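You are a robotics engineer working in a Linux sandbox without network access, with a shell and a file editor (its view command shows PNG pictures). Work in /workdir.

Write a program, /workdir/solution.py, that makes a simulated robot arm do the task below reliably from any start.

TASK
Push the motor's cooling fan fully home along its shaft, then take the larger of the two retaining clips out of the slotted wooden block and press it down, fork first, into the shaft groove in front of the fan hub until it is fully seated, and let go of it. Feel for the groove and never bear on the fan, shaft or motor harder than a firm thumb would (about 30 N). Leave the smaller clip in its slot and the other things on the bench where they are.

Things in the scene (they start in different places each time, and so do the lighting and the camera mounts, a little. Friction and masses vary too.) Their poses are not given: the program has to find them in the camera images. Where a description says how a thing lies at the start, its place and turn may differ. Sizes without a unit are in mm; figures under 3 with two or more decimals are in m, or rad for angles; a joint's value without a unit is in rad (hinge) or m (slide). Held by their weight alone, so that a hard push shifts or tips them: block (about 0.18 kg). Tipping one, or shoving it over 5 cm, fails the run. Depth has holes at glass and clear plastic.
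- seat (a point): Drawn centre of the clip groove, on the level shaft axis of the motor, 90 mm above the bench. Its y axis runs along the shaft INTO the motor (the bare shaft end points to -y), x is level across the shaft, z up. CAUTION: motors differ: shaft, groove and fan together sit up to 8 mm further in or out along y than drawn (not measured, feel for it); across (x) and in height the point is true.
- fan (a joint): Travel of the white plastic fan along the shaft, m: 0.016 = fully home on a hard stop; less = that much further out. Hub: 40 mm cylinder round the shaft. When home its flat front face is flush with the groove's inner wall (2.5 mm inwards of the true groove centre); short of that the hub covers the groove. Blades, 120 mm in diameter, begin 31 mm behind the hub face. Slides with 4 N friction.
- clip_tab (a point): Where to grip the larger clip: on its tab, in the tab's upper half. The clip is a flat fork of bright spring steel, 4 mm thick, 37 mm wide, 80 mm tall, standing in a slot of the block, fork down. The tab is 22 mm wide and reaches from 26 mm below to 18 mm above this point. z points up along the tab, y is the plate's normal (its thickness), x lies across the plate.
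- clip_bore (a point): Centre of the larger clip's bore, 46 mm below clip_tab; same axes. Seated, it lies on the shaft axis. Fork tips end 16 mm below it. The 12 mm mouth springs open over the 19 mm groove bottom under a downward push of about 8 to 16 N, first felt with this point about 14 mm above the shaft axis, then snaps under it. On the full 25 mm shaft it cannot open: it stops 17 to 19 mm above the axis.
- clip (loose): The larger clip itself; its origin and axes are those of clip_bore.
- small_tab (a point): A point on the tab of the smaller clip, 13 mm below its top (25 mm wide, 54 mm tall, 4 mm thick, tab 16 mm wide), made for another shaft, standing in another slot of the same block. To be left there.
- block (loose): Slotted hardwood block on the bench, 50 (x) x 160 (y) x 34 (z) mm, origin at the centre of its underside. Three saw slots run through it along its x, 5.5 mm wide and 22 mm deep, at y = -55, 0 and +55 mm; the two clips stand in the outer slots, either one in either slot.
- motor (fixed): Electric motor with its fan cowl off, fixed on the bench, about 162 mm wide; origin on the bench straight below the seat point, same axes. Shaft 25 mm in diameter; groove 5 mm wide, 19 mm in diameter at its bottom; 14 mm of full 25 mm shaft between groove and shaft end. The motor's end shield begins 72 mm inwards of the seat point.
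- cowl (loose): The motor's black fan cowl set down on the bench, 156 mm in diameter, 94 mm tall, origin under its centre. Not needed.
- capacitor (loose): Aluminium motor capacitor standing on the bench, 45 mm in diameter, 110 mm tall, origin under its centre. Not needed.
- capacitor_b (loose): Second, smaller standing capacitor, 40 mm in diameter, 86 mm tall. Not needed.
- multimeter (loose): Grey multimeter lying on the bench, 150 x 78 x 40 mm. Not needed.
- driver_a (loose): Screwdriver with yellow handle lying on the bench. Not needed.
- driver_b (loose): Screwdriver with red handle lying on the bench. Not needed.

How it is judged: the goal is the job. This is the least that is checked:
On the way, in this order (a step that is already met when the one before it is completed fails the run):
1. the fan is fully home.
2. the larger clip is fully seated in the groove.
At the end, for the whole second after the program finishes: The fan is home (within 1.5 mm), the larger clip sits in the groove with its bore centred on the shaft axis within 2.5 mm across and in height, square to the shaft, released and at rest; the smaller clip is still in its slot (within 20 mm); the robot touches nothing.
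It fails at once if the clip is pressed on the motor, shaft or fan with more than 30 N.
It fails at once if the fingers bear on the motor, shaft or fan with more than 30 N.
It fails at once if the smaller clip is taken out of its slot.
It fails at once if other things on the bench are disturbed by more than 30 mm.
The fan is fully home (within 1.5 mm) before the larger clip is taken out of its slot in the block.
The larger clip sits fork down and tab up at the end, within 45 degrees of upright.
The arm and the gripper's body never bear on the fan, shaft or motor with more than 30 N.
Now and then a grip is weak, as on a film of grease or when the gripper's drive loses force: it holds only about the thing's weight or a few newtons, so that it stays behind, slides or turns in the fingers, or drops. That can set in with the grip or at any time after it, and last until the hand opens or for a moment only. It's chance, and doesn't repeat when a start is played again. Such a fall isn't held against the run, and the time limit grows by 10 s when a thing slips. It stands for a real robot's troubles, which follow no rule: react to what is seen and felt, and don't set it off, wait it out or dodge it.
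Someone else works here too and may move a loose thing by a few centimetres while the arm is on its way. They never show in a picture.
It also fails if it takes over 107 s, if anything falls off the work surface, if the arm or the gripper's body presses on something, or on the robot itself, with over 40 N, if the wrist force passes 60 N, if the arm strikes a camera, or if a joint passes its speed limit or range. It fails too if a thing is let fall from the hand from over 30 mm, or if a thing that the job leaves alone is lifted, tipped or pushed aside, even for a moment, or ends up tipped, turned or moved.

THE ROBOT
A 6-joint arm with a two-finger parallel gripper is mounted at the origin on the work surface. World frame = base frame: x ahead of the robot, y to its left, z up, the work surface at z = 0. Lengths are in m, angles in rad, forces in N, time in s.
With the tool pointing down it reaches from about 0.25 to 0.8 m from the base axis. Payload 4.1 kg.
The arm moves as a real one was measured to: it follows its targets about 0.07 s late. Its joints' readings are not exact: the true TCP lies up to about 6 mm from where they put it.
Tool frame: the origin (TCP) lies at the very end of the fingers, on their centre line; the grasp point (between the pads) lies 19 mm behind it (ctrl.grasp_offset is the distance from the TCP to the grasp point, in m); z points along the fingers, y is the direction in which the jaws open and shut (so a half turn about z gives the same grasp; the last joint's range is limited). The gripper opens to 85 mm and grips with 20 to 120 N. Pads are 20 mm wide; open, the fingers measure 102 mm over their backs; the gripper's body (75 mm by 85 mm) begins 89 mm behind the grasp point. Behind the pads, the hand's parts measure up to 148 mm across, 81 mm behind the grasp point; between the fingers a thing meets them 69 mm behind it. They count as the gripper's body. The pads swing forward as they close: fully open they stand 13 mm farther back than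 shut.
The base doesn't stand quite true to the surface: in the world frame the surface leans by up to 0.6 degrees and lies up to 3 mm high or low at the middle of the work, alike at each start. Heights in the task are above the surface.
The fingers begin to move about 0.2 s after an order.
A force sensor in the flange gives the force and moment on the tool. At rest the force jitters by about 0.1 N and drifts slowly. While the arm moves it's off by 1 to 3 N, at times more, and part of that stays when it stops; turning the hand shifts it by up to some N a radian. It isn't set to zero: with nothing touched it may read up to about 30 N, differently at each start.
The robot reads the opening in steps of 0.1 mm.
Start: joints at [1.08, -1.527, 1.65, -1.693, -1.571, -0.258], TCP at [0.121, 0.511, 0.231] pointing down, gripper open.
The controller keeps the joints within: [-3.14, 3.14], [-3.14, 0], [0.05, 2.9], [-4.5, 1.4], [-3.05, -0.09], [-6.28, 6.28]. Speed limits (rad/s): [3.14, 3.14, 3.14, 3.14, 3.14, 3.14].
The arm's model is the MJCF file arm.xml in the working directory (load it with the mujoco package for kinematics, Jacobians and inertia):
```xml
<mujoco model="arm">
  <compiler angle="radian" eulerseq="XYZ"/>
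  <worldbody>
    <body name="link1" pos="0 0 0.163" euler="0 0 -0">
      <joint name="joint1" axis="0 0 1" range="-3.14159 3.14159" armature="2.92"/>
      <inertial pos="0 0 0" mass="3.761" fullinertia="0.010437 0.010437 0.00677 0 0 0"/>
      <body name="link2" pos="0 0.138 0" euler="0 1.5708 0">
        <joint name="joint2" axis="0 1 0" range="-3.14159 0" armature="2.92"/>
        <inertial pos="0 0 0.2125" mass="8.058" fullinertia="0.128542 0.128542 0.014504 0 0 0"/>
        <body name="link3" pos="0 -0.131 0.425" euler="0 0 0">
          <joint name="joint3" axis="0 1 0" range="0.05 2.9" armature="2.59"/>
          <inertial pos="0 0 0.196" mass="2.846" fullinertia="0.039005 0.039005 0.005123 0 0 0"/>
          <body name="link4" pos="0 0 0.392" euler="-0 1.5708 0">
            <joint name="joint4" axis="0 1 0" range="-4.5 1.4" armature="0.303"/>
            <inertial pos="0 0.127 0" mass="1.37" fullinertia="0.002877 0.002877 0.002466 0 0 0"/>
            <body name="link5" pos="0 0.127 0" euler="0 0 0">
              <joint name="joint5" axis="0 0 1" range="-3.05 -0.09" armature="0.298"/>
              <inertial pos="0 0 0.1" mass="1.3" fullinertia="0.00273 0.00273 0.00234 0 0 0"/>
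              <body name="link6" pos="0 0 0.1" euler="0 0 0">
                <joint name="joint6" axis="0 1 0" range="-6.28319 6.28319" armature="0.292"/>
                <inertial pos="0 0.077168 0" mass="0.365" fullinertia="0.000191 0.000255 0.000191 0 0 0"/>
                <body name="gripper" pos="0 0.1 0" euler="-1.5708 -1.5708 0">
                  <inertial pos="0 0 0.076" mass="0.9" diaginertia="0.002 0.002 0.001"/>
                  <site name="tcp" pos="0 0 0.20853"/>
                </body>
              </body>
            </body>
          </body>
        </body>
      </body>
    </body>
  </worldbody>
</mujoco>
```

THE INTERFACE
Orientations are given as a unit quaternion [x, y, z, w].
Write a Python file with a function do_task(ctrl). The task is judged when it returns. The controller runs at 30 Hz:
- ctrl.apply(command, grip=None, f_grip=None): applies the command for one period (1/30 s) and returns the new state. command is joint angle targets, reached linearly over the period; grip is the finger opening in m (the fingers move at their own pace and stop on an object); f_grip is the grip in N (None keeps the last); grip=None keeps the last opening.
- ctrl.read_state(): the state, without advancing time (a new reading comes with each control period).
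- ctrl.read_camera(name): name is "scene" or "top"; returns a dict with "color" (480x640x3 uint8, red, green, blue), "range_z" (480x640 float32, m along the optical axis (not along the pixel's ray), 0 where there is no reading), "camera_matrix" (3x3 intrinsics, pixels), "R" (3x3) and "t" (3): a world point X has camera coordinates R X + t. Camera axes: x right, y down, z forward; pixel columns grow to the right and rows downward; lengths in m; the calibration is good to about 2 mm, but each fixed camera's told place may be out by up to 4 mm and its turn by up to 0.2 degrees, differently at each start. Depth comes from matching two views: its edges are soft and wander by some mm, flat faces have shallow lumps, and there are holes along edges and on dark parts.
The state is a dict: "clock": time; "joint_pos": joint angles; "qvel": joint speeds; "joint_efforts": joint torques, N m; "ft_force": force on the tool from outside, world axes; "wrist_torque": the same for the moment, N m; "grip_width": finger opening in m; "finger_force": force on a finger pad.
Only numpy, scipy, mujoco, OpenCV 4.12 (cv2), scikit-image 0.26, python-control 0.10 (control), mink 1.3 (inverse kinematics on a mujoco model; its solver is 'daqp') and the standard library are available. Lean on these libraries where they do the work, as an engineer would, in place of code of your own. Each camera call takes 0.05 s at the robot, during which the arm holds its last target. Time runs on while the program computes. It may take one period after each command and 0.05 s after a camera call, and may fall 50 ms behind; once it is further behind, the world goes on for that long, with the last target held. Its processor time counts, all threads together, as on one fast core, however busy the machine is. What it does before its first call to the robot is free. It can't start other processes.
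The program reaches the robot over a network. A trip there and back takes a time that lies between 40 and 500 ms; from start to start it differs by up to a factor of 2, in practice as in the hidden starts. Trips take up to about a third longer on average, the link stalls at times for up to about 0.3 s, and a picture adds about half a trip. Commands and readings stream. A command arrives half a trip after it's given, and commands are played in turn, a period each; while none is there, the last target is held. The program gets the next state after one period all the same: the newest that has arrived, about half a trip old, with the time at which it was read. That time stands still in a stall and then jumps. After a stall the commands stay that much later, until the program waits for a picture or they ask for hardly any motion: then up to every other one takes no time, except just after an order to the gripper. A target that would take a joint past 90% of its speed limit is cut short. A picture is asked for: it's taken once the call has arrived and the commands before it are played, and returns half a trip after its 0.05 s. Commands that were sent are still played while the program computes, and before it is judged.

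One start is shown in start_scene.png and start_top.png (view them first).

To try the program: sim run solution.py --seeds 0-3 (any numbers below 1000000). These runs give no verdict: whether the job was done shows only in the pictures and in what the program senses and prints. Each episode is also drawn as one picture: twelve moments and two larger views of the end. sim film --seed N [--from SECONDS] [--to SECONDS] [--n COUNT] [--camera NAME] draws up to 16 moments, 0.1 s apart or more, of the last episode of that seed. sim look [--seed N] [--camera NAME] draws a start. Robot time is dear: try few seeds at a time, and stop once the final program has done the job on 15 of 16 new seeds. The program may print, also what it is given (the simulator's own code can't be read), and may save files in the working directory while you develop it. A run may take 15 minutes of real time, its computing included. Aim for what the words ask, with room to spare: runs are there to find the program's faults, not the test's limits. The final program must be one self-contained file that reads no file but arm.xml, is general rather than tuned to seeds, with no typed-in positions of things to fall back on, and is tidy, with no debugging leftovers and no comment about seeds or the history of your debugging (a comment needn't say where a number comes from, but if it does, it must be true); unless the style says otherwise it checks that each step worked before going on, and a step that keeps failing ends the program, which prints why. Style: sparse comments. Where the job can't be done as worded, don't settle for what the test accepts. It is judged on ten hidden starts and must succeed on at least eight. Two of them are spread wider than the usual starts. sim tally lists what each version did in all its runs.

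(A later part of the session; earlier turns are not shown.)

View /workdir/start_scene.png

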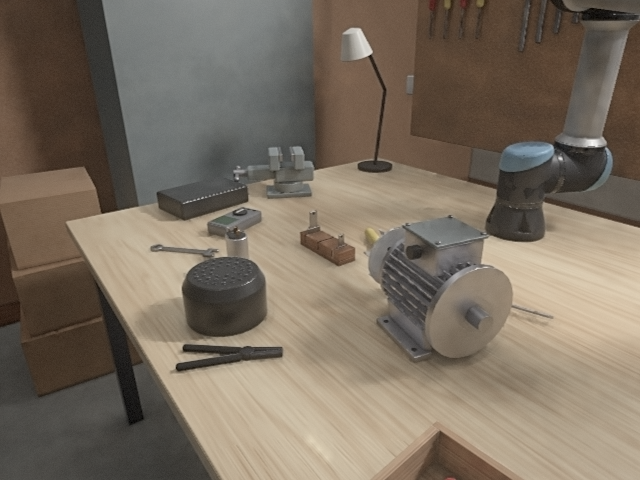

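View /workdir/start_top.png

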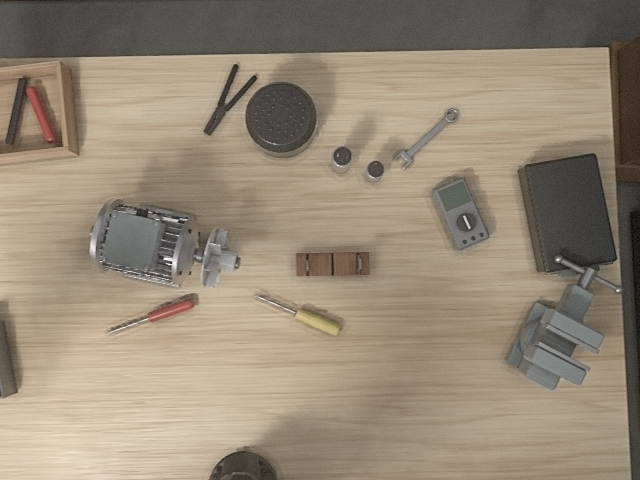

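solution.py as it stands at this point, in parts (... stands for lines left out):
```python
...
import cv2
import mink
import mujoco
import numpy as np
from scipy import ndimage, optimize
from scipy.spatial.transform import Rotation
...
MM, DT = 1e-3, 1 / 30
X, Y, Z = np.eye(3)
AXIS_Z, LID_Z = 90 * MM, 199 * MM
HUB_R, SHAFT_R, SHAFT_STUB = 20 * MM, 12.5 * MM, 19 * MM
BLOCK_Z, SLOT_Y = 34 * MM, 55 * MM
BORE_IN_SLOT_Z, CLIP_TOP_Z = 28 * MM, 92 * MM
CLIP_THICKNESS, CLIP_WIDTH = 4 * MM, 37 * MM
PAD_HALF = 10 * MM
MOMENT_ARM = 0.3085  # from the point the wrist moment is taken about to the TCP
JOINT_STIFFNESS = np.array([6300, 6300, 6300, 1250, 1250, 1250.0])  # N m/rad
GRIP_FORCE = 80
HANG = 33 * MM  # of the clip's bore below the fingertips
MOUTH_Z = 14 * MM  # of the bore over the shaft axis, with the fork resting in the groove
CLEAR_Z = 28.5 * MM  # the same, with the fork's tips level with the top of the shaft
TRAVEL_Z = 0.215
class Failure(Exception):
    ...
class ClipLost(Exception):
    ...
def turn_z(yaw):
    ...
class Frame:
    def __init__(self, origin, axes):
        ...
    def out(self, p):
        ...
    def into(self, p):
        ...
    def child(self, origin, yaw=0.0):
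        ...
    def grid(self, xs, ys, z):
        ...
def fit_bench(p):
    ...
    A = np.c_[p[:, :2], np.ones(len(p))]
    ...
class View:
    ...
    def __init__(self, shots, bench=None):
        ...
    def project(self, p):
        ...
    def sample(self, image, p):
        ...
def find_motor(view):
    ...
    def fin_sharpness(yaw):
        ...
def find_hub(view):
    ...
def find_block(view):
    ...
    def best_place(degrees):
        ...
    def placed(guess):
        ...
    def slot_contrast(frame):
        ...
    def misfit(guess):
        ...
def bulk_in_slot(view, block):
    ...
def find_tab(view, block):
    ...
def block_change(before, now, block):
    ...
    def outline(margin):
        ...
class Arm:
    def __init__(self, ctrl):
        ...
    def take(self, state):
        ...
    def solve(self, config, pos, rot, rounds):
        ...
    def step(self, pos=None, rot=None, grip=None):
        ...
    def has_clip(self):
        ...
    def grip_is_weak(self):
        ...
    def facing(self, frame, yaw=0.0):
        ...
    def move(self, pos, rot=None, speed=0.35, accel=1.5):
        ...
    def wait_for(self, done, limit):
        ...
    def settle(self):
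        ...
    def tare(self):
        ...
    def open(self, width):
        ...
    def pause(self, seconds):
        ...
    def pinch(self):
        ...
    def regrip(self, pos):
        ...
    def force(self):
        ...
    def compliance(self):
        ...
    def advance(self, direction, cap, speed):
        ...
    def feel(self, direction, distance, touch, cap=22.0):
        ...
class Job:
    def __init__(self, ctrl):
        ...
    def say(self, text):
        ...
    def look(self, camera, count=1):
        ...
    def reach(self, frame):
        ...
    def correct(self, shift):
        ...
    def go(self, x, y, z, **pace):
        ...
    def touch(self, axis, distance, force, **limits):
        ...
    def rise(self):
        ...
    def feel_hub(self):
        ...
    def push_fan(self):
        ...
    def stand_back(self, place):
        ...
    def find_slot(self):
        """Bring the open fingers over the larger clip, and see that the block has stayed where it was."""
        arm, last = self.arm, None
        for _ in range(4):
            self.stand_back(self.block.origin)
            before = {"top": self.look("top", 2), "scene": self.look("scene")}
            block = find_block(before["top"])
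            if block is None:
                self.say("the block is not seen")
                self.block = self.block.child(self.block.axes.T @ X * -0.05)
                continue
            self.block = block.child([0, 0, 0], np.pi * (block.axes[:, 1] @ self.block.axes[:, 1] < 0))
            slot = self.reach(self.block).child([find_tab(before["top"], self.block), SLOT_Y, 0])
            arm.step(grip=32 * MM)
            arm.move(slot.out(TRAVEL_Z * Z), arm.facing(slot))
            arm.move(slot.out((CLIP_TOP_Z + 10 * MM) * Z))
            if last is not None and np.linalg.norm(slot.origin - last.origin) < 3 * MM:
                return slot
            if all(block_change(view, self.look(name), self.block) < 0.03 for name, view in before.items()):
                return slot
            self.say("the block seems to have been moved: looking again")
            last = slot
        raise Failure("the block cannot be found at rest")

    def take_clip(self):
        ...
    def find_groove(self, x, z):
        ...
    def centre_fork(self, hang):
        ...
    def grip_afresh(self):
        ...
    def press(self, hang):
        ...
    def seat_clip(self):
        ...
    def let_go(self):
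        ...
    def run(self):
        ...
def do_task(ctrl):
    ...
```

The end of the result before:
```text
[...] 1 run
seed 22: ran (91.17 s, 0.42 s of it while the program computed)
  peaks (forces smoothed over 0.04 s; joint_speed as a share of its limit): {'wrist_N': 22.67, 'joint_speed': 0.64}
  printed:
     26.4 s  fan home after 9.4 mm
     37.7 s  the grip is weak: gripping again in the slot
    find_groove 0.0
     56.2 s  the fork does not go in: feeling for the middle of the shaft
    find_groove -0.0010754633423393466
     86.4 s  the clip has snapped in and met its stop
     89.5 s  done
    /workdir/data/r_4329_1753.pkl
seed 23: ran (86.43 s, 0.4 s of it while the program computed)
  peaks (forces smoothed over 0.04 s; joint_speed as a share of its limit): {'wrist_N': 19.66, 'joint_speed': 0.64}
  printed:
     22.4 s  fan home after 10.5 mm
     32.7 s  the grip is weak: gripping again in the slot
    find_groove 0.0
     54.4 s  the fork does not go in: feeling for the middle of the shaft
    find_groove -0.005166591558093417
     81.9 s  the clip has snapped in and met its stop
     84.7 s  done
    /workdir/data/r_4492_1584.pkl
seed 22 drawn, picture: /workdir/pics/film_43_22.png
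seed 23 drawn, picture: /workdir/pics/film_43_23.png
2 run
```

```bash
cd /workdir; python - <<'E'
s=open('solution.py').read()
def sub(a,b):
    global s
    assert a in s,a
    s=s.replace(a,b)
sub('''        arm, last = self.arm, None
        for _ in range(4):
            self.stand_back(self.block.origin)
''','''        arm, last, further = self.arm, None, 0.0
        for _ in range(4):
            self.stand_back(self.block.origin - further * X)
''')
sub("                self.block = self.block.child(self.block.axes.T @ X * -0.05)\n","                further += 0.06\n")
open('solution.py','w').write(s)
E
cat solution.py; awk 'length>120' solution.py; python -m pyflakes solution.py
```

```text
"""Push the motor's fan home, then seat the larger retaining clip in the shaft groove."""
import cv2
import mink
import mujoco
import numpy as np
from scipy import ndimage, optimize
from scipy.spatial.transform import Rotation

cv2.setNumThreads(1)

MM, DT = 1e-3, 1 / 30
X, Y, Z = np.eye(3)

AXIS_Z, LID_Z = 90 * MM, 199 * MM
HUB_R, SHAFT_R, SHAFT_STUB = 20 * MM, 12.5 * MM, 19 * MM
BLOCK_Z, SLOT_Y = 34 * MM, 55 * MM
BORE_IN_SLOT_Z, CLIP_TOP_Z = 28 * MM, 92 * MM
CLIP_THICKNESS, CLIP_WIDTH = 4 * MM, 37 * MM

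PAD_HALF = 10 * MM
MOMENT_ARM = 0.3085  # from the point the wrist moment is taken about to the TCP
JOINT_STIFFNESS = np.array([6300, 6300, 6300, 1250, 1250, 1250.0])  # N m/rad
GRIP_FORCE = 80
HANG = 33 * MM  # of the clip's bore below the fingertips
MOUTH_Z = 14 * MM  # of the bore over the shaft axis, with the fork resting in the groove
CLEAR_Z = 28.5 * MM  # the same, with the fork's tips level with the top of the shaft
TRAVEL_Z = 0.215


class Failure(Exception):
    pass


class ClipLost(Exception):
    pass


def turn_z(yaw):
    c, s = np.cos(yaw), np.sin(yaw)
    return np.array([[c, -s, 0], [s, c, 0], [0, 0, 1.0]])


class Frame:
    def __init__(self, origin, axes):
        self.origin, self.axes = np.array(origin, float), axes

    def out(self, p):
        return self.origin + np.asarray(p) @ self.axes.T

    def into(self, p):
        return (np.asarray(p) - self.origin) @ self.axes

    def child(self, origin, yaw=0.0):
        return Frame(self.out(origin), self.axes @ turn_z(yaw))

    def grid(self, xs, ys, z):
        x, y = np.meshgrid(xs, ys)
        return self.out(np.dstack([x, y, np.full_like(x, z)]))


# Seeing

def fit_bench(p):
    p = p[(abs(p[:, 2]) < 0.025) & (np.hypot(p[:, 0], p[:, 1]) < 0.9) & (p[:, 0] > 0.1)]
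    A = np.c_[p[:, :2], np.ones(len(p))]
    keep = np.ones(len(p), bool)
    for band in (10 * MM, 5 * MM, 4 * MM, 4 * MM):
        plane = np.linalg.lstsq(A[keep], p[keep, 2], rcond=None)[0]
        keep = abs(A @ plane - p[:, 2]) < band
    return Frame([0, 0, plane[2]], Rotation.from_rotvec([plane[1], -plane[0], 0]).as_matrix())


class View:
    """The mean of some pictures from one camera, with places given in the frame of the bench."""

    def __init__(self, shots, bench=None):
        self.K, R, t = (shots[0][key] for key in ("camera_matrix", "R", "t"))
        self.color = np.mean([s["color"] for s in shots], 0, dtype=np.float32)
        depths = np.array([s["range_z"] for s in shots])
        count = (depths > 0).sum(0, dtype=np.float32)
        self.depth = depths.sum(0) / np.where(count > 0, count, np.float32("nan"))
        v, u = np.indices(self.depth.shape, np.float32)
        K = np.float32(self.K)
        cloud = np.dstack([(u - K[0, 2]) / K[0, 0], (v - K[1, 2]) / K[1, 1], np.ones_like(u)]) * self.depth[..., None]
        self.bench = bench or fit_bench((cloud[::4, ::4].reshape(-1, 3) - t) @ R)
        self.R, self.t = R @ self.bench.axes, R @ self.bench.origin + t
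        self.eye = -self.t @ self.R
        self.points = (cloud - np.float32(self.t)) @ np.float32(self.R)
        self.height = self.points[..., 2]
        self.shade = self.color @ np.full(3, 1 / 3, np.float32)
        redness = self.color[..., 0] / (self.color[..., 1] + 1)
        self.tint = redness - np.median(redness[::4, ::4][abs(self.height[::4, ::4]) < 6 * MM])

    def project(self, p):
        c = (p @ self.R.T + self.t) @ self.K.T
        return np.float32(c[..., :2] / c[..., 2:])

    def sample(self, image, p):
        return cv2.remap(image, self.project(p), None, cv2.INTER_LINEAR, borderMode=cv2.BORDER_REPLICATE)


def find_motor(view):
    """Frame under the middle of the terminal box's lid, y along the shaft into the motor."""
    _, labels, stats, _ = cv2.connectedComponentsWithStats(np.uint8(abs(view.height - LID_Z) < 10 * MM))
    areas = stats[1:, cv2.CC_STAT_AREA]
    if not len(areas) or areas.max() < 1500:
        raise Failure("the motor is not in the picture")
    centre = np.append(np.median(view.points[labels == 1 + areas.argmax()][:, :2], 0), 0)

    # The fan gives the heading roughly, the cooling fins exactly.
    dx, dy, _ = (centre - view.points[abs(view.height - 0.13) < 0.03]).T
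    fan = abs(np.hypot(dx, dy) - 0.15) < 0.03
    counts, edges = np.histogram(np.arctan2(-dx, dy)[fan], 360, (-np.pi, np.pi))
    yaw = edges[np.argmax(ndimage.gaussian_filter1d(np.float64(counts), 12, mode="wrap"))]
    across, along = np.arange(-95, 95, 0.5) * MM, np.arange(-90, 50, 2) * MM

    def fin_sharpness(yaw):
        profile = view.sample(view.shade, Frame(centre, turn_z(yaw)).grid(across, along, 0.15)).mean(0)
        return np.sum(np.diff(profile) ** 2)

    for span, step in ((15, 0.75), (1, 0.1)):
        yaw = max(yaw + np.radians(np.arange(-span, span, step)), key=fin_sharpness)
    return Frame(centre, turn_z(yaw))


def find_hub(view):
    """Frame at the centre of the hub's front face, with the motor's axes."""
    motor = find_motor(view)
    ys = np.arange(-160, -230, -1) * MM
    height = view.sample(view.height, motor.grid(np.arange(-8, 9) * MM, ys, AXIS_Z))
    beyond = (height < 0.075).mean(1) > 0.5
    if beyond[0] or not beyond.any():
        raise Failure("the end of the shaft is not in the picture")
    tip = ys[np.argmax(beyond)]

    xs = np.arange(-32, 32.1, 0.5) * MM
    strip = view.sample(view.color, motor.grid(xs, tip + np.arange(16, 32) * MM, AXIS_Z)).mean(0)
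    x = xs[np.argmax(ndimage.uniform_filter1d(strip[:, 2] / strip[:, 0], 77, mode="nearest"))]

    # The face is where the dark shaft meets the white hub.
    ys = tip + np.arange(-1, 26, 0.25) * MM
    strip = view.sample(view.color[..., 2], motor.grid(x + np.arange(-9, 10) * MM, ys, AXIS_Z + 15 * MM))
    face = ys[np.argmax(ndimage.gaussian_filter1d(np.median(strip, 1), 6, order=1))]
    return motor.child([x, face, AXIS_Z])


def find_block(view):
    """Frame under the middle of the block, y along it; None if it isn't seen."""
    tint = np.clip(view.tint, 0, 0.2)
    wood = np.float32((abs(view.height - BLOCK_Z) < 14 * MM) & (view.tint > 0.06) & (view.tint < 0.6))
    xs, ys = np.arange(150, 900, 3) * MM, np.arange(-750, 450, 3) * MM
    plan = view.sample(wood, Frame([0, 0, 0], np.eye(3)).grid(xs, ys, BLOCK_Z))
    u, v = np.meshgrid(*2 * [np.arange(-99, 100, 3)])

    def best_place(degrees):
        c, s = np.cos(np.radians(degrees)), np.sin(np.radians(degrees))
        outside = np.maximum(abs(c * u + s * v) - 25, abs(c * v - s * u) - 80)
        _, score, _, (i, j) = cv2.minMaxLoc(cv2.filter2D(plan, -1, np.float32(np.clip(-outside / 2, -1, 1) * (outside < 12))))
        return score, [xs[i] / MM, ys[j] / MM, degrees]

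    across, along = np.linspace(-21, 21, 15) * MM, np.linspace(-45, 45, 31) * MM

    def placed(guess):
        return Frame([guess[0] * MM, guess[1] * MM, 0], turn_z(np.radians(guess[2])))

    def slot_contrast(frame):
        rows = view.sample(view.shade, frame.grid(across, np.array([-5, -1, 1, 5]) * MM, BLOCK_Z)).mean(1)
        return 1 - (rows[1] + rows[2]) / (rows[0] + rows[3])

    def misfit(guess):
        frame = placed(guess)
        sides = view.sample(tint, frame.grid(np.array([-27, -23, 23, 27]) * MM, along, BLOCK_Z)).mean(0)
        ends = view.sample(tint, frame.grid(across, np.array([-82, -78, 78, 82]) * MM, BLOCK_Z)).mean(1)
        return (2 * sides + ends) @ [1, -1, -1, 1] - 0.5 * slot_contrast(frame)

    guess = np.array(max(map(best_place, range(-90, 90, 5)))[1])
    lengthwise = placed(guess).axes[:, 1]
    guess = min((guess + shift * lengthwise for shift in range(-24, 25, 2)), key=misfit)
    fit = optimize.minimize(misfit, guess, method="Nelder-Mead", options={
        "initial_simplex": guess + np.vstack([np.zeros(3), 2 * np.eye(3)]), "xatol": 0.05, "maxfev": 130})
    return placed(fit.x) if slot_contrast(placed(fit.x)) > 0.2 else None


def bulk_in_slot(view, block):
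    """Volume, in cm^3, that the depth picture shows standing over the slot at +y, taller neighbours left out."""
    window = block.grid(np.arange(-24, 25, 2) * MM, SLOT_Y + np.arange(-12, 13, 2) * MM, 0.06)
    top = block.grid(np.arange(-16, 17, 4) * MM, np.arange(15, 36, 4) * MM, BLOCK_Z)
    rise = view.sample(view.height, window) - np.nanmedian(view.sample(view.height, top)) - 4 * MM
    tall = cv2.dilate(np.uint8(view.height > CLIP_TOP_Z + 4 * MM), np.ones((13, 13)))
    return 4 * np.clip(np.nan_to_num(rise, nan=20 * MM), 0, 0.06)[view.sample(tall, window) == 0].sum()


def find_tab(view, block):
    """Place along the slot at +y of the clip in it, from its bright top edge."""
    xs, ys = np.arange(-22, 22.1, 0.5) * MM, SLOT_Y + np.arange(-12, 12.1, 0.5) * MM
    patch = view.sample(view.color, block.grid(xs, ys, CLIP_TOP_Z))
    steel = patch[..., 2] - 0.55 * patch[..., 0]
    steel = np.minimum(steel, np.percentile(steel, 96))
    score = (2 * cv2.blur(steel, (45, 7)) - cv2.blur(steel, (57, 17)))[12:-12, 20:-20]
    return xs[20 + score.max(0).argmax()]


def block_change(before, now, block):
    """Area that has turned to or from the block's colour, as a share of the block's area in the picture."""
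    def outline(margin):
        corners = np.vstack([block.grid(np.array([-1, 1]) * (0.025 + margin), np.array([-1, 1]) * (0.08 + margin), z)
                             for z in (0.0, BLOCK_Z)])
        hull = cv2.convexHull(np.int32(before.project(corners).reshape(-1, 2)))
        return cv2.fillConvexPoly(np.zeros(before.depth.shape, np.uint8), hull, 1) > 0

    covered = ~(np.maximum(before.height, now.height) < BLOCK_Z + 15 * MM)
    clear = outline(0.04) & (cv2.dilate(np.uint8(covered), np.ones((3, 3))) == 0)
    old, new = (cv2.blur(view.tint, (3, 3)) for view in (before, now))
    changed = clear & (np.maximum(old, new) > 0.13) & (np.minimum(old, new) < 0.05)
    return changed.sum() / max((clear & outline(0) & (old > 0.13)).sum(), 150)


# Moving and feeling

class Arm:
    def __init__(self, ctrl):
        self.model = mujoco.MjModel.from_xml_path("arm.xml")
        self.goal, self.actual = mink.Configuration(self.model), mink.Configuration(self.model)
        self.task = mink.FrameTask("tcp", "site", position_cost=1.0, orientation_cost=1.0)
        self.ctrl = ctrl
        self.take(ctrl.read_state())
        self.goal.update(self.state["joint_pos"])
        self.pos, self.rot = self.at, self.actual.data.site_xmat[0].reshape(3, 3).copy()
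        self.zero = self.wrench
        self.carrying = False

    def take(self, state):
        self.state = state
        self.actual.update(state["joint_pos"])
        self.at = self.actual.data.site_xpos[0].copy()
        self.wrench = np.r_[state["ft_force"], state["wrist_torque"]]

    def solve(self, config, pos, rot, rounds):
        self.task.set_target(mink.SE3.from_rotation_and_translation(mink.SO3.from_matrix(rot), pos))
        for _ in range(rounds):
            step = mink.solve_ik(config, [self.task], 1.0, "daqp", damping=1e-8)
            config.integrate_inplace(step / max(1, abs(step).max() / 0.4), 1.0)

    def step(self, pos=None, rot=None, grip=None):
        self.pos = self.pos if pos is None else pos
        self.rot = self.rot if rot is None else rot
        self.solve(self.goal, self.pos, self.rot, 2)
        self.take(self.ctrl.apply(self.goal.q, grip=grip, f_grip=None if grip is None else GRIP_FORCE))
        if self.carrying and not self.has_clip():
            self.carrying = False
            raise ClipLost

    def has_clip(self):
        return 0.5 * MM < self.state["grip_width"] < 8 * MM

    def grip_is_weak(self):
        """A sound grip squeezes the pads well below the clip's thickness."""
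        return self.state["grip_width"] > CLIP_THICKNESS - 1.8 * MM

    def facing(self, frame, yaw=0.0):
        """Hand pointing down with its jaws along the frame's y turned by yaw, the nearer way round."""
        ways = [frame.axes @ turn_z(yaw + flip) @ np.diag([-1.0, 1, -1]) for flip in (0, np.pi)]
        return max(ways, key=lambda rot: np.trace(rot @ self.rot.T))

    def move(self, pos, rot=None, speed=0.35, accel=1.5):
        start, first = self.pos, self.rot
        rot = first if rot is None else rot
        end = mink.Configuration(self.model, self.goal.q)
        self.solve(end, pos, rot, 10)
        length = np.linalg.norm(pos - start)
        turn = Rotation.from_matrix(rot @ first.T).as_rotvec()
        duration = max(length / speed, np.sqrt(5.8 * length / accel), abs(end.q - self.goal.q).max() / 1.1, 0.15)
        for u in np.linspace(0, 1, int(duration / DT) + 2)[1:]:
            s = u ** 3 * (10 - 15 * u + 6 * u * u)
            self.step(start + s * (pos - start), Rotation.from_rotvec(s * turn).as_matrix() @ first)

    def wait_for(self, done, limit):
        for _ in range(round(limit / DT)):
            if done():
                return True
            self.step()
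        return False

    def settle(self):
        self.wait_for(lambda: np.linalg.norm(self.at - self.pos) < 0.25 * MM, 1.5)

    def tare(self):
        self.settle()
        readings = []
        for _ in range(7):
            self.step()
            readings.append(self.wrench)
        self.zero = np.mean(readings[2:], 0)

    def open(self, width):
        self.carrying = False
        self.step(grip=width)
        if not self.wait_for(lambda: abs(self.state["grip_width"] - width) < 1.5 * MM, 2.5):
            raise Failure("the fingers do not reach their opening")

    def pause(self, seconds):
        for _ in range(round(seconds / DT)):
            self.step()

    def pinch(self):
        self.step(grip=0.0)
        self.wait_for(lambda: self.state["grip_width"] < 5 * MM, 1.5)
        self.pause(0.2)
        self.carrying = self.has_clip()
        return self.carrying

    def regrip(self, pos):
        """Open, shift to pos and shut again, too briefly for a clip standing on the shaft to topple."""
        self.carrying = False
        self.step(grip=8 * MM)
        self.pause(0.13)
        self.step(grip=0.0)
        self.move(pos, accel=3.0)
        self.wait_for(lambda: self.state["grip_width"] > 5 * MM, 1.2)
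        return self.pinch()

    def force(self):
        """Force on the hand. Across the fingers it is taken from the moment, which is far quieter."""
        load, along = self.wrench - self.zero, self.rot[:, 2]
        return (load[:3] @ along) * along + np.cross(load[3:], along) / MOMENT_ARM

    def compliance(self):
        jacobian = np.zeros((3, 6))
        mujoco.mj_jacSite(self.model, self.goal.data, jacobian, None, 0)
        return jacobian / JOINT_STIFFNESS @ jacobian.T

    def advance(self, direction, cap, speed):
        """Length of a step such that the commands still under way could not raise the force past cap."""
        force, compliance = self.force(), self.compliance()
        under_way = (self.pos - self.at + compliance @ force) @ direction
        room = (cap + force @ direction) / (direction @ np.linalg.solve(compliance, direction))
        return np.clip(0.5 * (room - under_way), 0, speed * DT)

    def feel(self, direction, distance, touch, cap=22.0):
        """Creep until the force against the motion passes touch. Gives the place of contact, or None."""
        end = self.pos + distance * direction
        for _ in range(round(20 / DT)):
            if -self.force() @ direction > touch:
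                return self.at
            if (end - self.at) @ direction < 0:
                return None
            self.step(self.pos + self.advance(direction, cap, 0.008) * direction)
        raise Failure("the arm does not follow its commands")


# The job

class Job:
    def __init__(self, ctrl):
        self.ctrl, self.arm = ctrl, Arm(ctrl)
        self.benches = {}
        self.first = self.look("top", 3)
        self.bench = self.first.bench
        hub = find_hub(self.first)
        # Place by the arm's joints less place by the camera; the bench's height is known better than it is seen.
        self.error = (AXIS_Z - self.bench.out(hub.origin)[2]) * Z
        self.hub = self.reach(hub)
        self.block = find_block(self.first)
        if self.block is None:
            raise Failure("the block is not in the picture")
        self.block = max(self.block, self.block.child([0, 0, 0], np.pi), key=lambda end: bulk_in_slot(self.first, end))

    def say(self, text):
        print(f"{self.arm.state['clock']:5.1f} s  {text}")

    def look(self, camera, count=1):
        view = View([self.ctrl.read_camera(camera) for _ in range(count)], self.benches.get(camera))
        self.benches[camera] = view.bench
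        return view

    def reach(self, frame):
        """A frame seen on the bench, as the arm has to be sent to it."""
        return Frame(self.bench.out(frame.origin) + self.error, self.bench.axes @ frame.axes)

    def correct(self, shift):
        self.error = self.error + self.hub.axes @ shift
        self.hub = self.hub.child(shift)

    def go(self, x, y, z, **pace):
        self.arm.move(self.hub.out([x, y, z]), **pace)

    def touch(self, axis, distance, force, **limits):
        contact = self.arm.feel(self.hub.axes @ axis, distance, force, **limits)
        return None if contact is None else self.hub.into(contact)

    def rise(self):
        self.arm.move(np.append(self.arm.pos[:2], TRAVEL_Z), accel=0.7 if self.arm.carrying else 1.5)

    def feel_hub(self):
        """Touch the hub's side and top to take out the errors of camera and arm."""
        arm, opening, y = self.arm, 68 * MM, 6 * MM
        arm.step(grip=opening)
        self.go(0, y, 0.17, rot=arm.facing(self.hub, np.pi / 2))
        self.go(0, y, -11 * MM, speed=0.15)
        arm.tare()
        side = self.touch(X, 30 * MM, 1.0)
        if side is None:
            raise Failure("the side of the hub was not felt")
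        self.correct((side[0] - opening / 2 + HUB_R) * X)
        self.go(0, y, -11 * MM)
        self.go(0, y, HUB_R + 12 * MM)
        arm.open(0.0)
        arm.tare()
        top = self.touch(-Z, 25 * MM, 4.0)
        if top is None:
            raise Failure("the top of the hub was not felt")
        self.correct((top[2] - HUB_R) * Z)
        self.go(0, y, HUB_R + 5 * MM)

    def push_fan(self):
        """Push on the hub's face just above the shaft; the hub frame ends on the groove's inner wall."""
        start = -PAD_HALF - 12 * MM
        self.go(0, start, HUB_R + 5 * MM)
        for clearance in (2 * MM, 4 * MM):
            self.go(0, start, SHAFT_R + clearance)
            self.arm.tare()
            face = self.touch(Y, 30 * MM, 1.5)
            stop = None if face is None else self.touch(Y, 20 * MM, 11.0)
            if stop is not None and stop[1] - face[1] > 1.5 * MM:
                break
            self.go(0, start, SHAFT_R + clearance)
        else:
            raise Failure("the fan did not slide up to a hard stop")
        self.correct((face[1] + PAD_HALF) * Y)
        self.hub = self.hub.child((stop[1] - face[1] - 0.6 * MM) * Y)
        self.say(f"fan home after {(stop[1] - face[1]) / MM:.1f} mm")
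        self.go(0, -PAD_HALF - 4 * MM, SHAFT_R + clearance + 2 * MM)

    def stand_back(self, place):
        """Put the arm on its own side of a place on the bench, out of the top camera's way."""
        eye = self.first.eye
        x = eye[0] + (place[0] - 0.25 - eye[0]) / 1.6
        y = min(place[1], -np.sqrt(max(0.3 ** 2 - x * x, 0))) if x < 0.3 else place[1]
        self.rise()
        self.arm.move(np.array([x, y, TRAVEL_Z]))
        self.arm.settle()

    def find_slot(self):
        """Bring the open fingers over the larger clip, and see that the block has stayed where it was."""
        arm, last, further = self.arm, None, 0.0
        for _ in range(4):
            self.stand_back(self.block.origin - further * X)
            before = {"top": self.look("top", 2), "scene": self.look("scene")}
            block = find_block(before["top"])
            if block is None:
                self.say("the block is not seen")
                further += 0.06
                continue
            self.block = block.child([0, 0, 0], np.pi * (block.axes[:, 1] @ self.block.axes[:, 1] < 0))
            slot = self.reach(self.block).child([find_tab(before["top"], self.block), SLOT_Y, 0])
            arm.step(grip=32 * MM)
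            arm.move(slot.out(TRAVEL_Z * Z), arm.facing(slot))
            arm.move(slot.out((CLIP_TOP_Z + 10 * MM) * Z))
            if last is not None and np.linalg.norm(slot.origin - last.origin) < 3 * MM:
                return slot
            if all(block_change(view, self.look(name), self.block) < 0.03 for name, view in before.items()):
                return slot
            self.say("the block seems to have been moved: looking again")
            last = slot
        raise Failure("the block cannot be found at rest")

    def take_clip(self):
        arm, slot = self.arm, self.find_slot()
        hold = BORE_IN_SLOT_Z + HANG
        for _ in range(6):
            arm.move(slot.out(hold * Z), speed=0.05)
            arm.settle()
            if not arm.pinch():
                return False
            arm.move(slot.out((hold + 15 * MM) * Z), speed=0.02)
            if not arm.grip_is_weak():
                arm.move(slot.out((hold + 30 * MM) * Z), speed=0.03, accel=0.5)
                return True
            self.say("the grip is weak: gripping again in the slot")
            arm.open(14 * MM)
        raise Failure("the fingers get no firm hold on the clip")

    def find_groove(self, x, z):
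        """Slide the fork in over the shaft until it meets the hub's face, which lines it up with the groove.

        Gives the least that the bore can be hanging below the fingertips.
        """
        arm, face, doubt = self.arm, -CLIP_THICKNESS / 2, 0.0
        self.go(x, face - SHAFT_STUB - 4 * MM, z, accel=0.5)
        for _ in range(12):
            arm.tare()
            contact = self.touch(Y, face - 5 * MM - self.hub.into(arm.pos)[1], 0.8)
            if contact is None:
                contact = self.touch(Y, face + 2.5 * MM - self.hub.into(arm.pos)[1], 0.5, cap=11)
            if contact is None:
                self.say("the fork passed over the hub")
                self.go(x, face - 6 * MM, z)
                self.touch(-Z, 3 * MM, 4.0)
                z, doubt = self.hub.into(arm.pos)[2], 5 * MM
            elif contact[1] < face - 2.5 * MM:
                self.say("the clip hangs low and met the end of the shaft")
                self.go(x, contact[1] - 1.5 * MM, z)
                z += 4 * MM
                self.go(x, contact[1] - 1.5 * MM, z)
            else:
                self.go(x, contact[1] - 0.4 * MM, z)
                arm.tare()
                return z - CLEAR_Z - doubt
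        raise Failure("the hub's face was not felt with the clip")

    def centre_fork(self, hang):
        """Touch the side of the shaft with the fork's edge. Gives the x that puts the fork over the shaft."""
        span, y, high = SHAFT_R + CLIP_WIDTH / 2, -SHAFT_STUB / 2 - 2 * MM, hang + CLEAR_Z + 10 * MM
        x, groove, _ = self.hub.into(self.arm.at)
        self.go(x, groove, high, speed=0.03)
        self.go(span + 17 * MM, y, high)
        self.go(span + 17 * MM, y, hang + 7 * MM)
        self.arm.tare()
        contact = self.touch(-X, 34 * MM, 0.5)
        if contact is None:
            raise Failure("the side of the shaft was not felt with the clip")
        self.go(contact[0] + 3 * MM, y, hang + 7 * MM)
        self.go(contact[0] + 3 * MM, y, high)
        self.go(contact[0] - span, -SHAFT_STUB - 6 * MM, high)
        return contact[0] - span

    def grip_afresh(self):
        """Take a new hold on a clip that stands in the groove, making up for how far it slid."""
        self.say("the clip slides in the fingers: gripping again")
        x, y, z = self.hub.into(self.arm.pos)
        z += np.clip(HANG + MOUTH_Z - z, 0, 12 * MM)
        if not self.arm.regrip(self.hub.out([x, y, z])):
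            raise ClipLost
        return z

    def press(self, hang):
        """Press down, giving way sideways. True once the fork has sprung open, snapped shut and met its stop."""
        arm, axes = self.arm, self.hub.axes
        down, start = -axes @ Z, self.hub.into(arm.pos)
        mouth = hang + MOUTH_Z  # height of the fingertips when the fork rests in the groove
        push, sprung, snapped, grips = 0.0, False, False, 0
        for _ in range(round(35 / DT)):
            force, (x, _, z) = arm.force() @ axes, self.hub.into(arm.at)
            push += 0.4 * (force[2] - push)
            if not sprung and push - 0.7 * abs(force[0]) > 5:
                sprung, mouth = True, z
            snapped |= sprung and push < 2
            limit = 18.5 if snapped else 22.0
            if push > limit or abs(x - start[0]) > 10 * MM:
                return snapped and push > limit
            overrun = mouth - z > (MOUTH_Z + 3 * MM if sprung else 3.5 * MM) or z < HUB_R + 2.5 * MM
            if overrun or (arm.grip_is_weak() and (sprung or z < mouth - 1 * MM)):
                grips += 1
                if grips > 6:
                    raise Failure("the clip keeps sliding in the fingers")
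                mouth = self.grip_afresh()
                continue
            give = np.clip(force * [0.45, 0.08, 0], -2, 2) * MM * DT
            speed = (0.006 if z > mouth + 8 * MM else 0.004) * np.clip(1.3 - abs(force[0]) / 4, 0.15, 1)
            arm.step(arm.pos + axes @ give + down * arm.advance(down, limit + 4.5, speed))
        raise Failure("pressing the clip makes no headway")

    def seat_clip(self):
        self.rise()
        self.go(0, -SHAFT_STUB - 6 * MM, TRAVEL_Z - AXIS_Z, rot=self.arm.facing(self.hub), accel=0.8)
        hang = self.find_groove(0.0, HANG + CLEAR_Z)
        if not self.press(hang):
            self.say("the fork does not go in: feeling for the middle of the shaft")
            if not self.press(self.find_groove(self.centre_fork(hang), hang + CLEAR_Z)):
                self.arm.move(self.arm.at)
                raise Failure("the clip does not snap into the groove")
        self.say("the clip has snapped in and met its stop")

    def let_go(self):
        arm = self.arm
        arm.move(arm.at + self.hub.axes @ Z * 0.3 * MM)
        arm.settle()
        arm.open(16 * MM)
        arm.move(arm.pos + self.hub.axes @ Z * 0.045, speed=0.06)
        self.rise()
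        arm.settle()

    def run(self):
        self.feel_hub()
        self.push_fan()
        misses = 0
        for _ in range(5):
            try:
                if self.take_clip():
                    self.seat_clip()
                    self.let_go()
                    self.say("done")
                    return
                self.say("the fingers closed on nothing")
                misses += 1
                if misses == 2:
                    break
            except ClipLost:
                self.say("the clip has slipped out of the fingers")
        self.rise()
        raise Failure("the larger clip is no longer in its slot, or will not stay in the fingers")


def do_task(ctrl):
    try:
        Job(ctrl).run()
    except Failure as why:
        print("stopped:", why)
        _, score, _, (i, j) = cv2.minMaxLoc(cv2.filter2D(plan, -1, np.float32(np.clip(-outside / 2, -1, 1) * (outside < 12))))
```

```bash
cd /workdir; python - <<'E'
import pickle,glob,numpy as np
np.set_printoptions(precision=2,suppress=True,linewidth=200)
for f in sorted(glob.glob('data/r_*')):
    log,o,A,_=pickle.load(open(f,'rb'));L=np.array([l[1] for l in log])
    v=np.r_[0,np.linalg.norm(np.diff(L[:,1:4],axis=0),axis=1)]*30
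    slow=(v<.0085)&(L[:,14]<.01)&(L[:,0]<25)&(np.linalg.norm(L[:,1:4]-L[:,4:7],axis=1)<.0035)
    out=[];i=0
    while i<len(L):
        j=i
        while j<len(L) and slow[j]: j+=1
        if j-i>35:
            z=L[i+5:i+10,7:13].mean(0);D=L[i+10:j-2,7:13]-z
            out.append([abs(D[:,2]).max(),abs(D[:,3:5]).max()/.3085])
        i=j+1
    print(np.max(out,0),end=' ')
E
```

```text
[0.95 0.07] [1.12 0.15] [1.23 0.09] [1.02 0.12] [1.39 0.09] [1.42 0.14] [1.2  0.09] [1.17 0.21] [1.18 0.18] [1.07 0.1 ] [1.06 0.11] [0.87 0.14] [0.77 0.09] [1.35 0.11] [1.31 0.12] [1.3  0.11] [1.4  0.11] [1.04 0.17] [1.28 0.19] [0.88 0.14] [1.48 0.13] [1.46 0.1 ]
```

```bash
cd /workdir; python - <<'E'
s=open('solution.py').read()
a="        _, score, _, (i, j) = cv2.minMaxLoc(cv2.filter2D(plan, -1, np.float32(np.clip(-outside / 2, -1, 1) * (outside < 12))))\n"
assert a in s
s=s.replace(a,"        template = np.float32(np.clip(-outside / 2, -1, 1) * (outside < 12))\n        _, score, _, (i, j) = cv2.minMaxLoc(cv2.filter2D(plan, -1, template))\n")
open('solution.py','w').write(s)
E
sim run solution.py --seeds 100-107 | tee dev/final1.txt
```

```text
seed 100: ran (64.35 s, 0.34 s of it while the program computed)
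  peaks (forces smoothed over 0.04 s; joint_speed as a share of its limit): {'wrist_N': 21.0, 'joint_speed': 0.64}
  printed:
     25.7 s  fan home after 12.2 mm
     59.8 s  the clip has snapped in and met its stop
     62.7 s  done
seed 101: ran (54.43 s, 0.37 s of it while the program computed)
  peaks (forces smoothed over 0.04 s; joint_speed as a share of its limit): {'wrist_N': 19.12, 'joint_speed': 0.64}
  printed:
     19.6 s  fan home after 9.9 mm
     28.6 s  the grip is weak: gripping again in the slot
     50.3 s  the clip has snapped in and met its stop
     52.9 s  done
seed 102: ran (64.31 s, 0.36 s of it while the program computed)
  peaks (forces smoothed over 0.04 s; joint_speed as a share of its limit): {'wrist_N': 19.27, 'joint_speed': 0.67}
  printed:
     24.9 s  fan home after 13.1 mm
     60.2 s  the clip has snapped in and met its stop
     62.7 s  done
seed 103: ran (66.63 s, 0.35 s of it while the program computed)
  peaks (forces smoothed over 0.04 s; joint_speed as a share of its limit): {'wrist_N': 19.55, 'joint_speed': 0.57}
  printed:
     23.4 s  fan home after 14.5 mm
     32.3 s  the grip is weak: gripping again in the slot
     51.8 s  the clip slides in the fingers: gripping again
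     62.4 s  the clip has snapped in and met its stop
     65.1 s  done
seed 104: ran (60.23 s, 0.32 s of it while the program computed)
  peaks (forces smoothed over 0.04 s; joint_speed as a share of its limit): {'wrist_N': 19.69, 'joint_speed': 0.63}
  printed:
     23.1 s  fan home after 11.1 mm
     55.8 s  the clip has snapped in and met its stop
     58.7 s  done
seed 105: ran (65.56 s, 0.33 s of it while the program computed)
  peaks (forces smoothed over 0.04 s; joint_speed as a share of its limit): {'wrist_N': 19.83, 'joint_speed': 0.62}
  printed:
     24.2 s  fan home after 15.0 mm
     61.3 s  the clip has snapped in and met its stop
     64.0 s  done
seed 106: ran (55.98 s, 0.33 s of it while the program computed)
  peaks (forces smoothed over 0.04 s; joint_speed as a share of its limit): {'wrist_N': 20.32, 'joint_speed': 0.64}
  printed:
     21.4 s  fan home after 15.4 mm
     51.8 s  the clip has snapped in and met its stop
     54.4 s  done
seed 107: ran (61.79 s, 0.33 s of it while the program computed)
  peaks (forces smoothed over 0.04 s; joint_speed as a share of its limit): {'wrist_N': 19.48, 'joint_speed': 0.63}
  printed:
     25.6 s  fan home after 15.8 mm
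     57.1 s  the clip has snapped in and met its stop
     60.1 s  done
seed 100 drawn, picture: /workdir/pics/film_51_100.png
seed 101 drawn, picture: /workdir/pics/film_51_101.png
seed 102 drawn, picture: /workdir/pics/film_51_102.png
seed 103 drawn, picture: /workdir/pics/film_51_103.png
seed 104 drawn, picture: /workdir/pics/film_51_104.png
seed 105 drawn, picture: /workdir/pics/film_51_105.png
seed 106 drawn, picture: /workdir/pics/film_51_106.png
seed 107 drawn, picture: /workdir/pics/film_51_107.png
8 run
```

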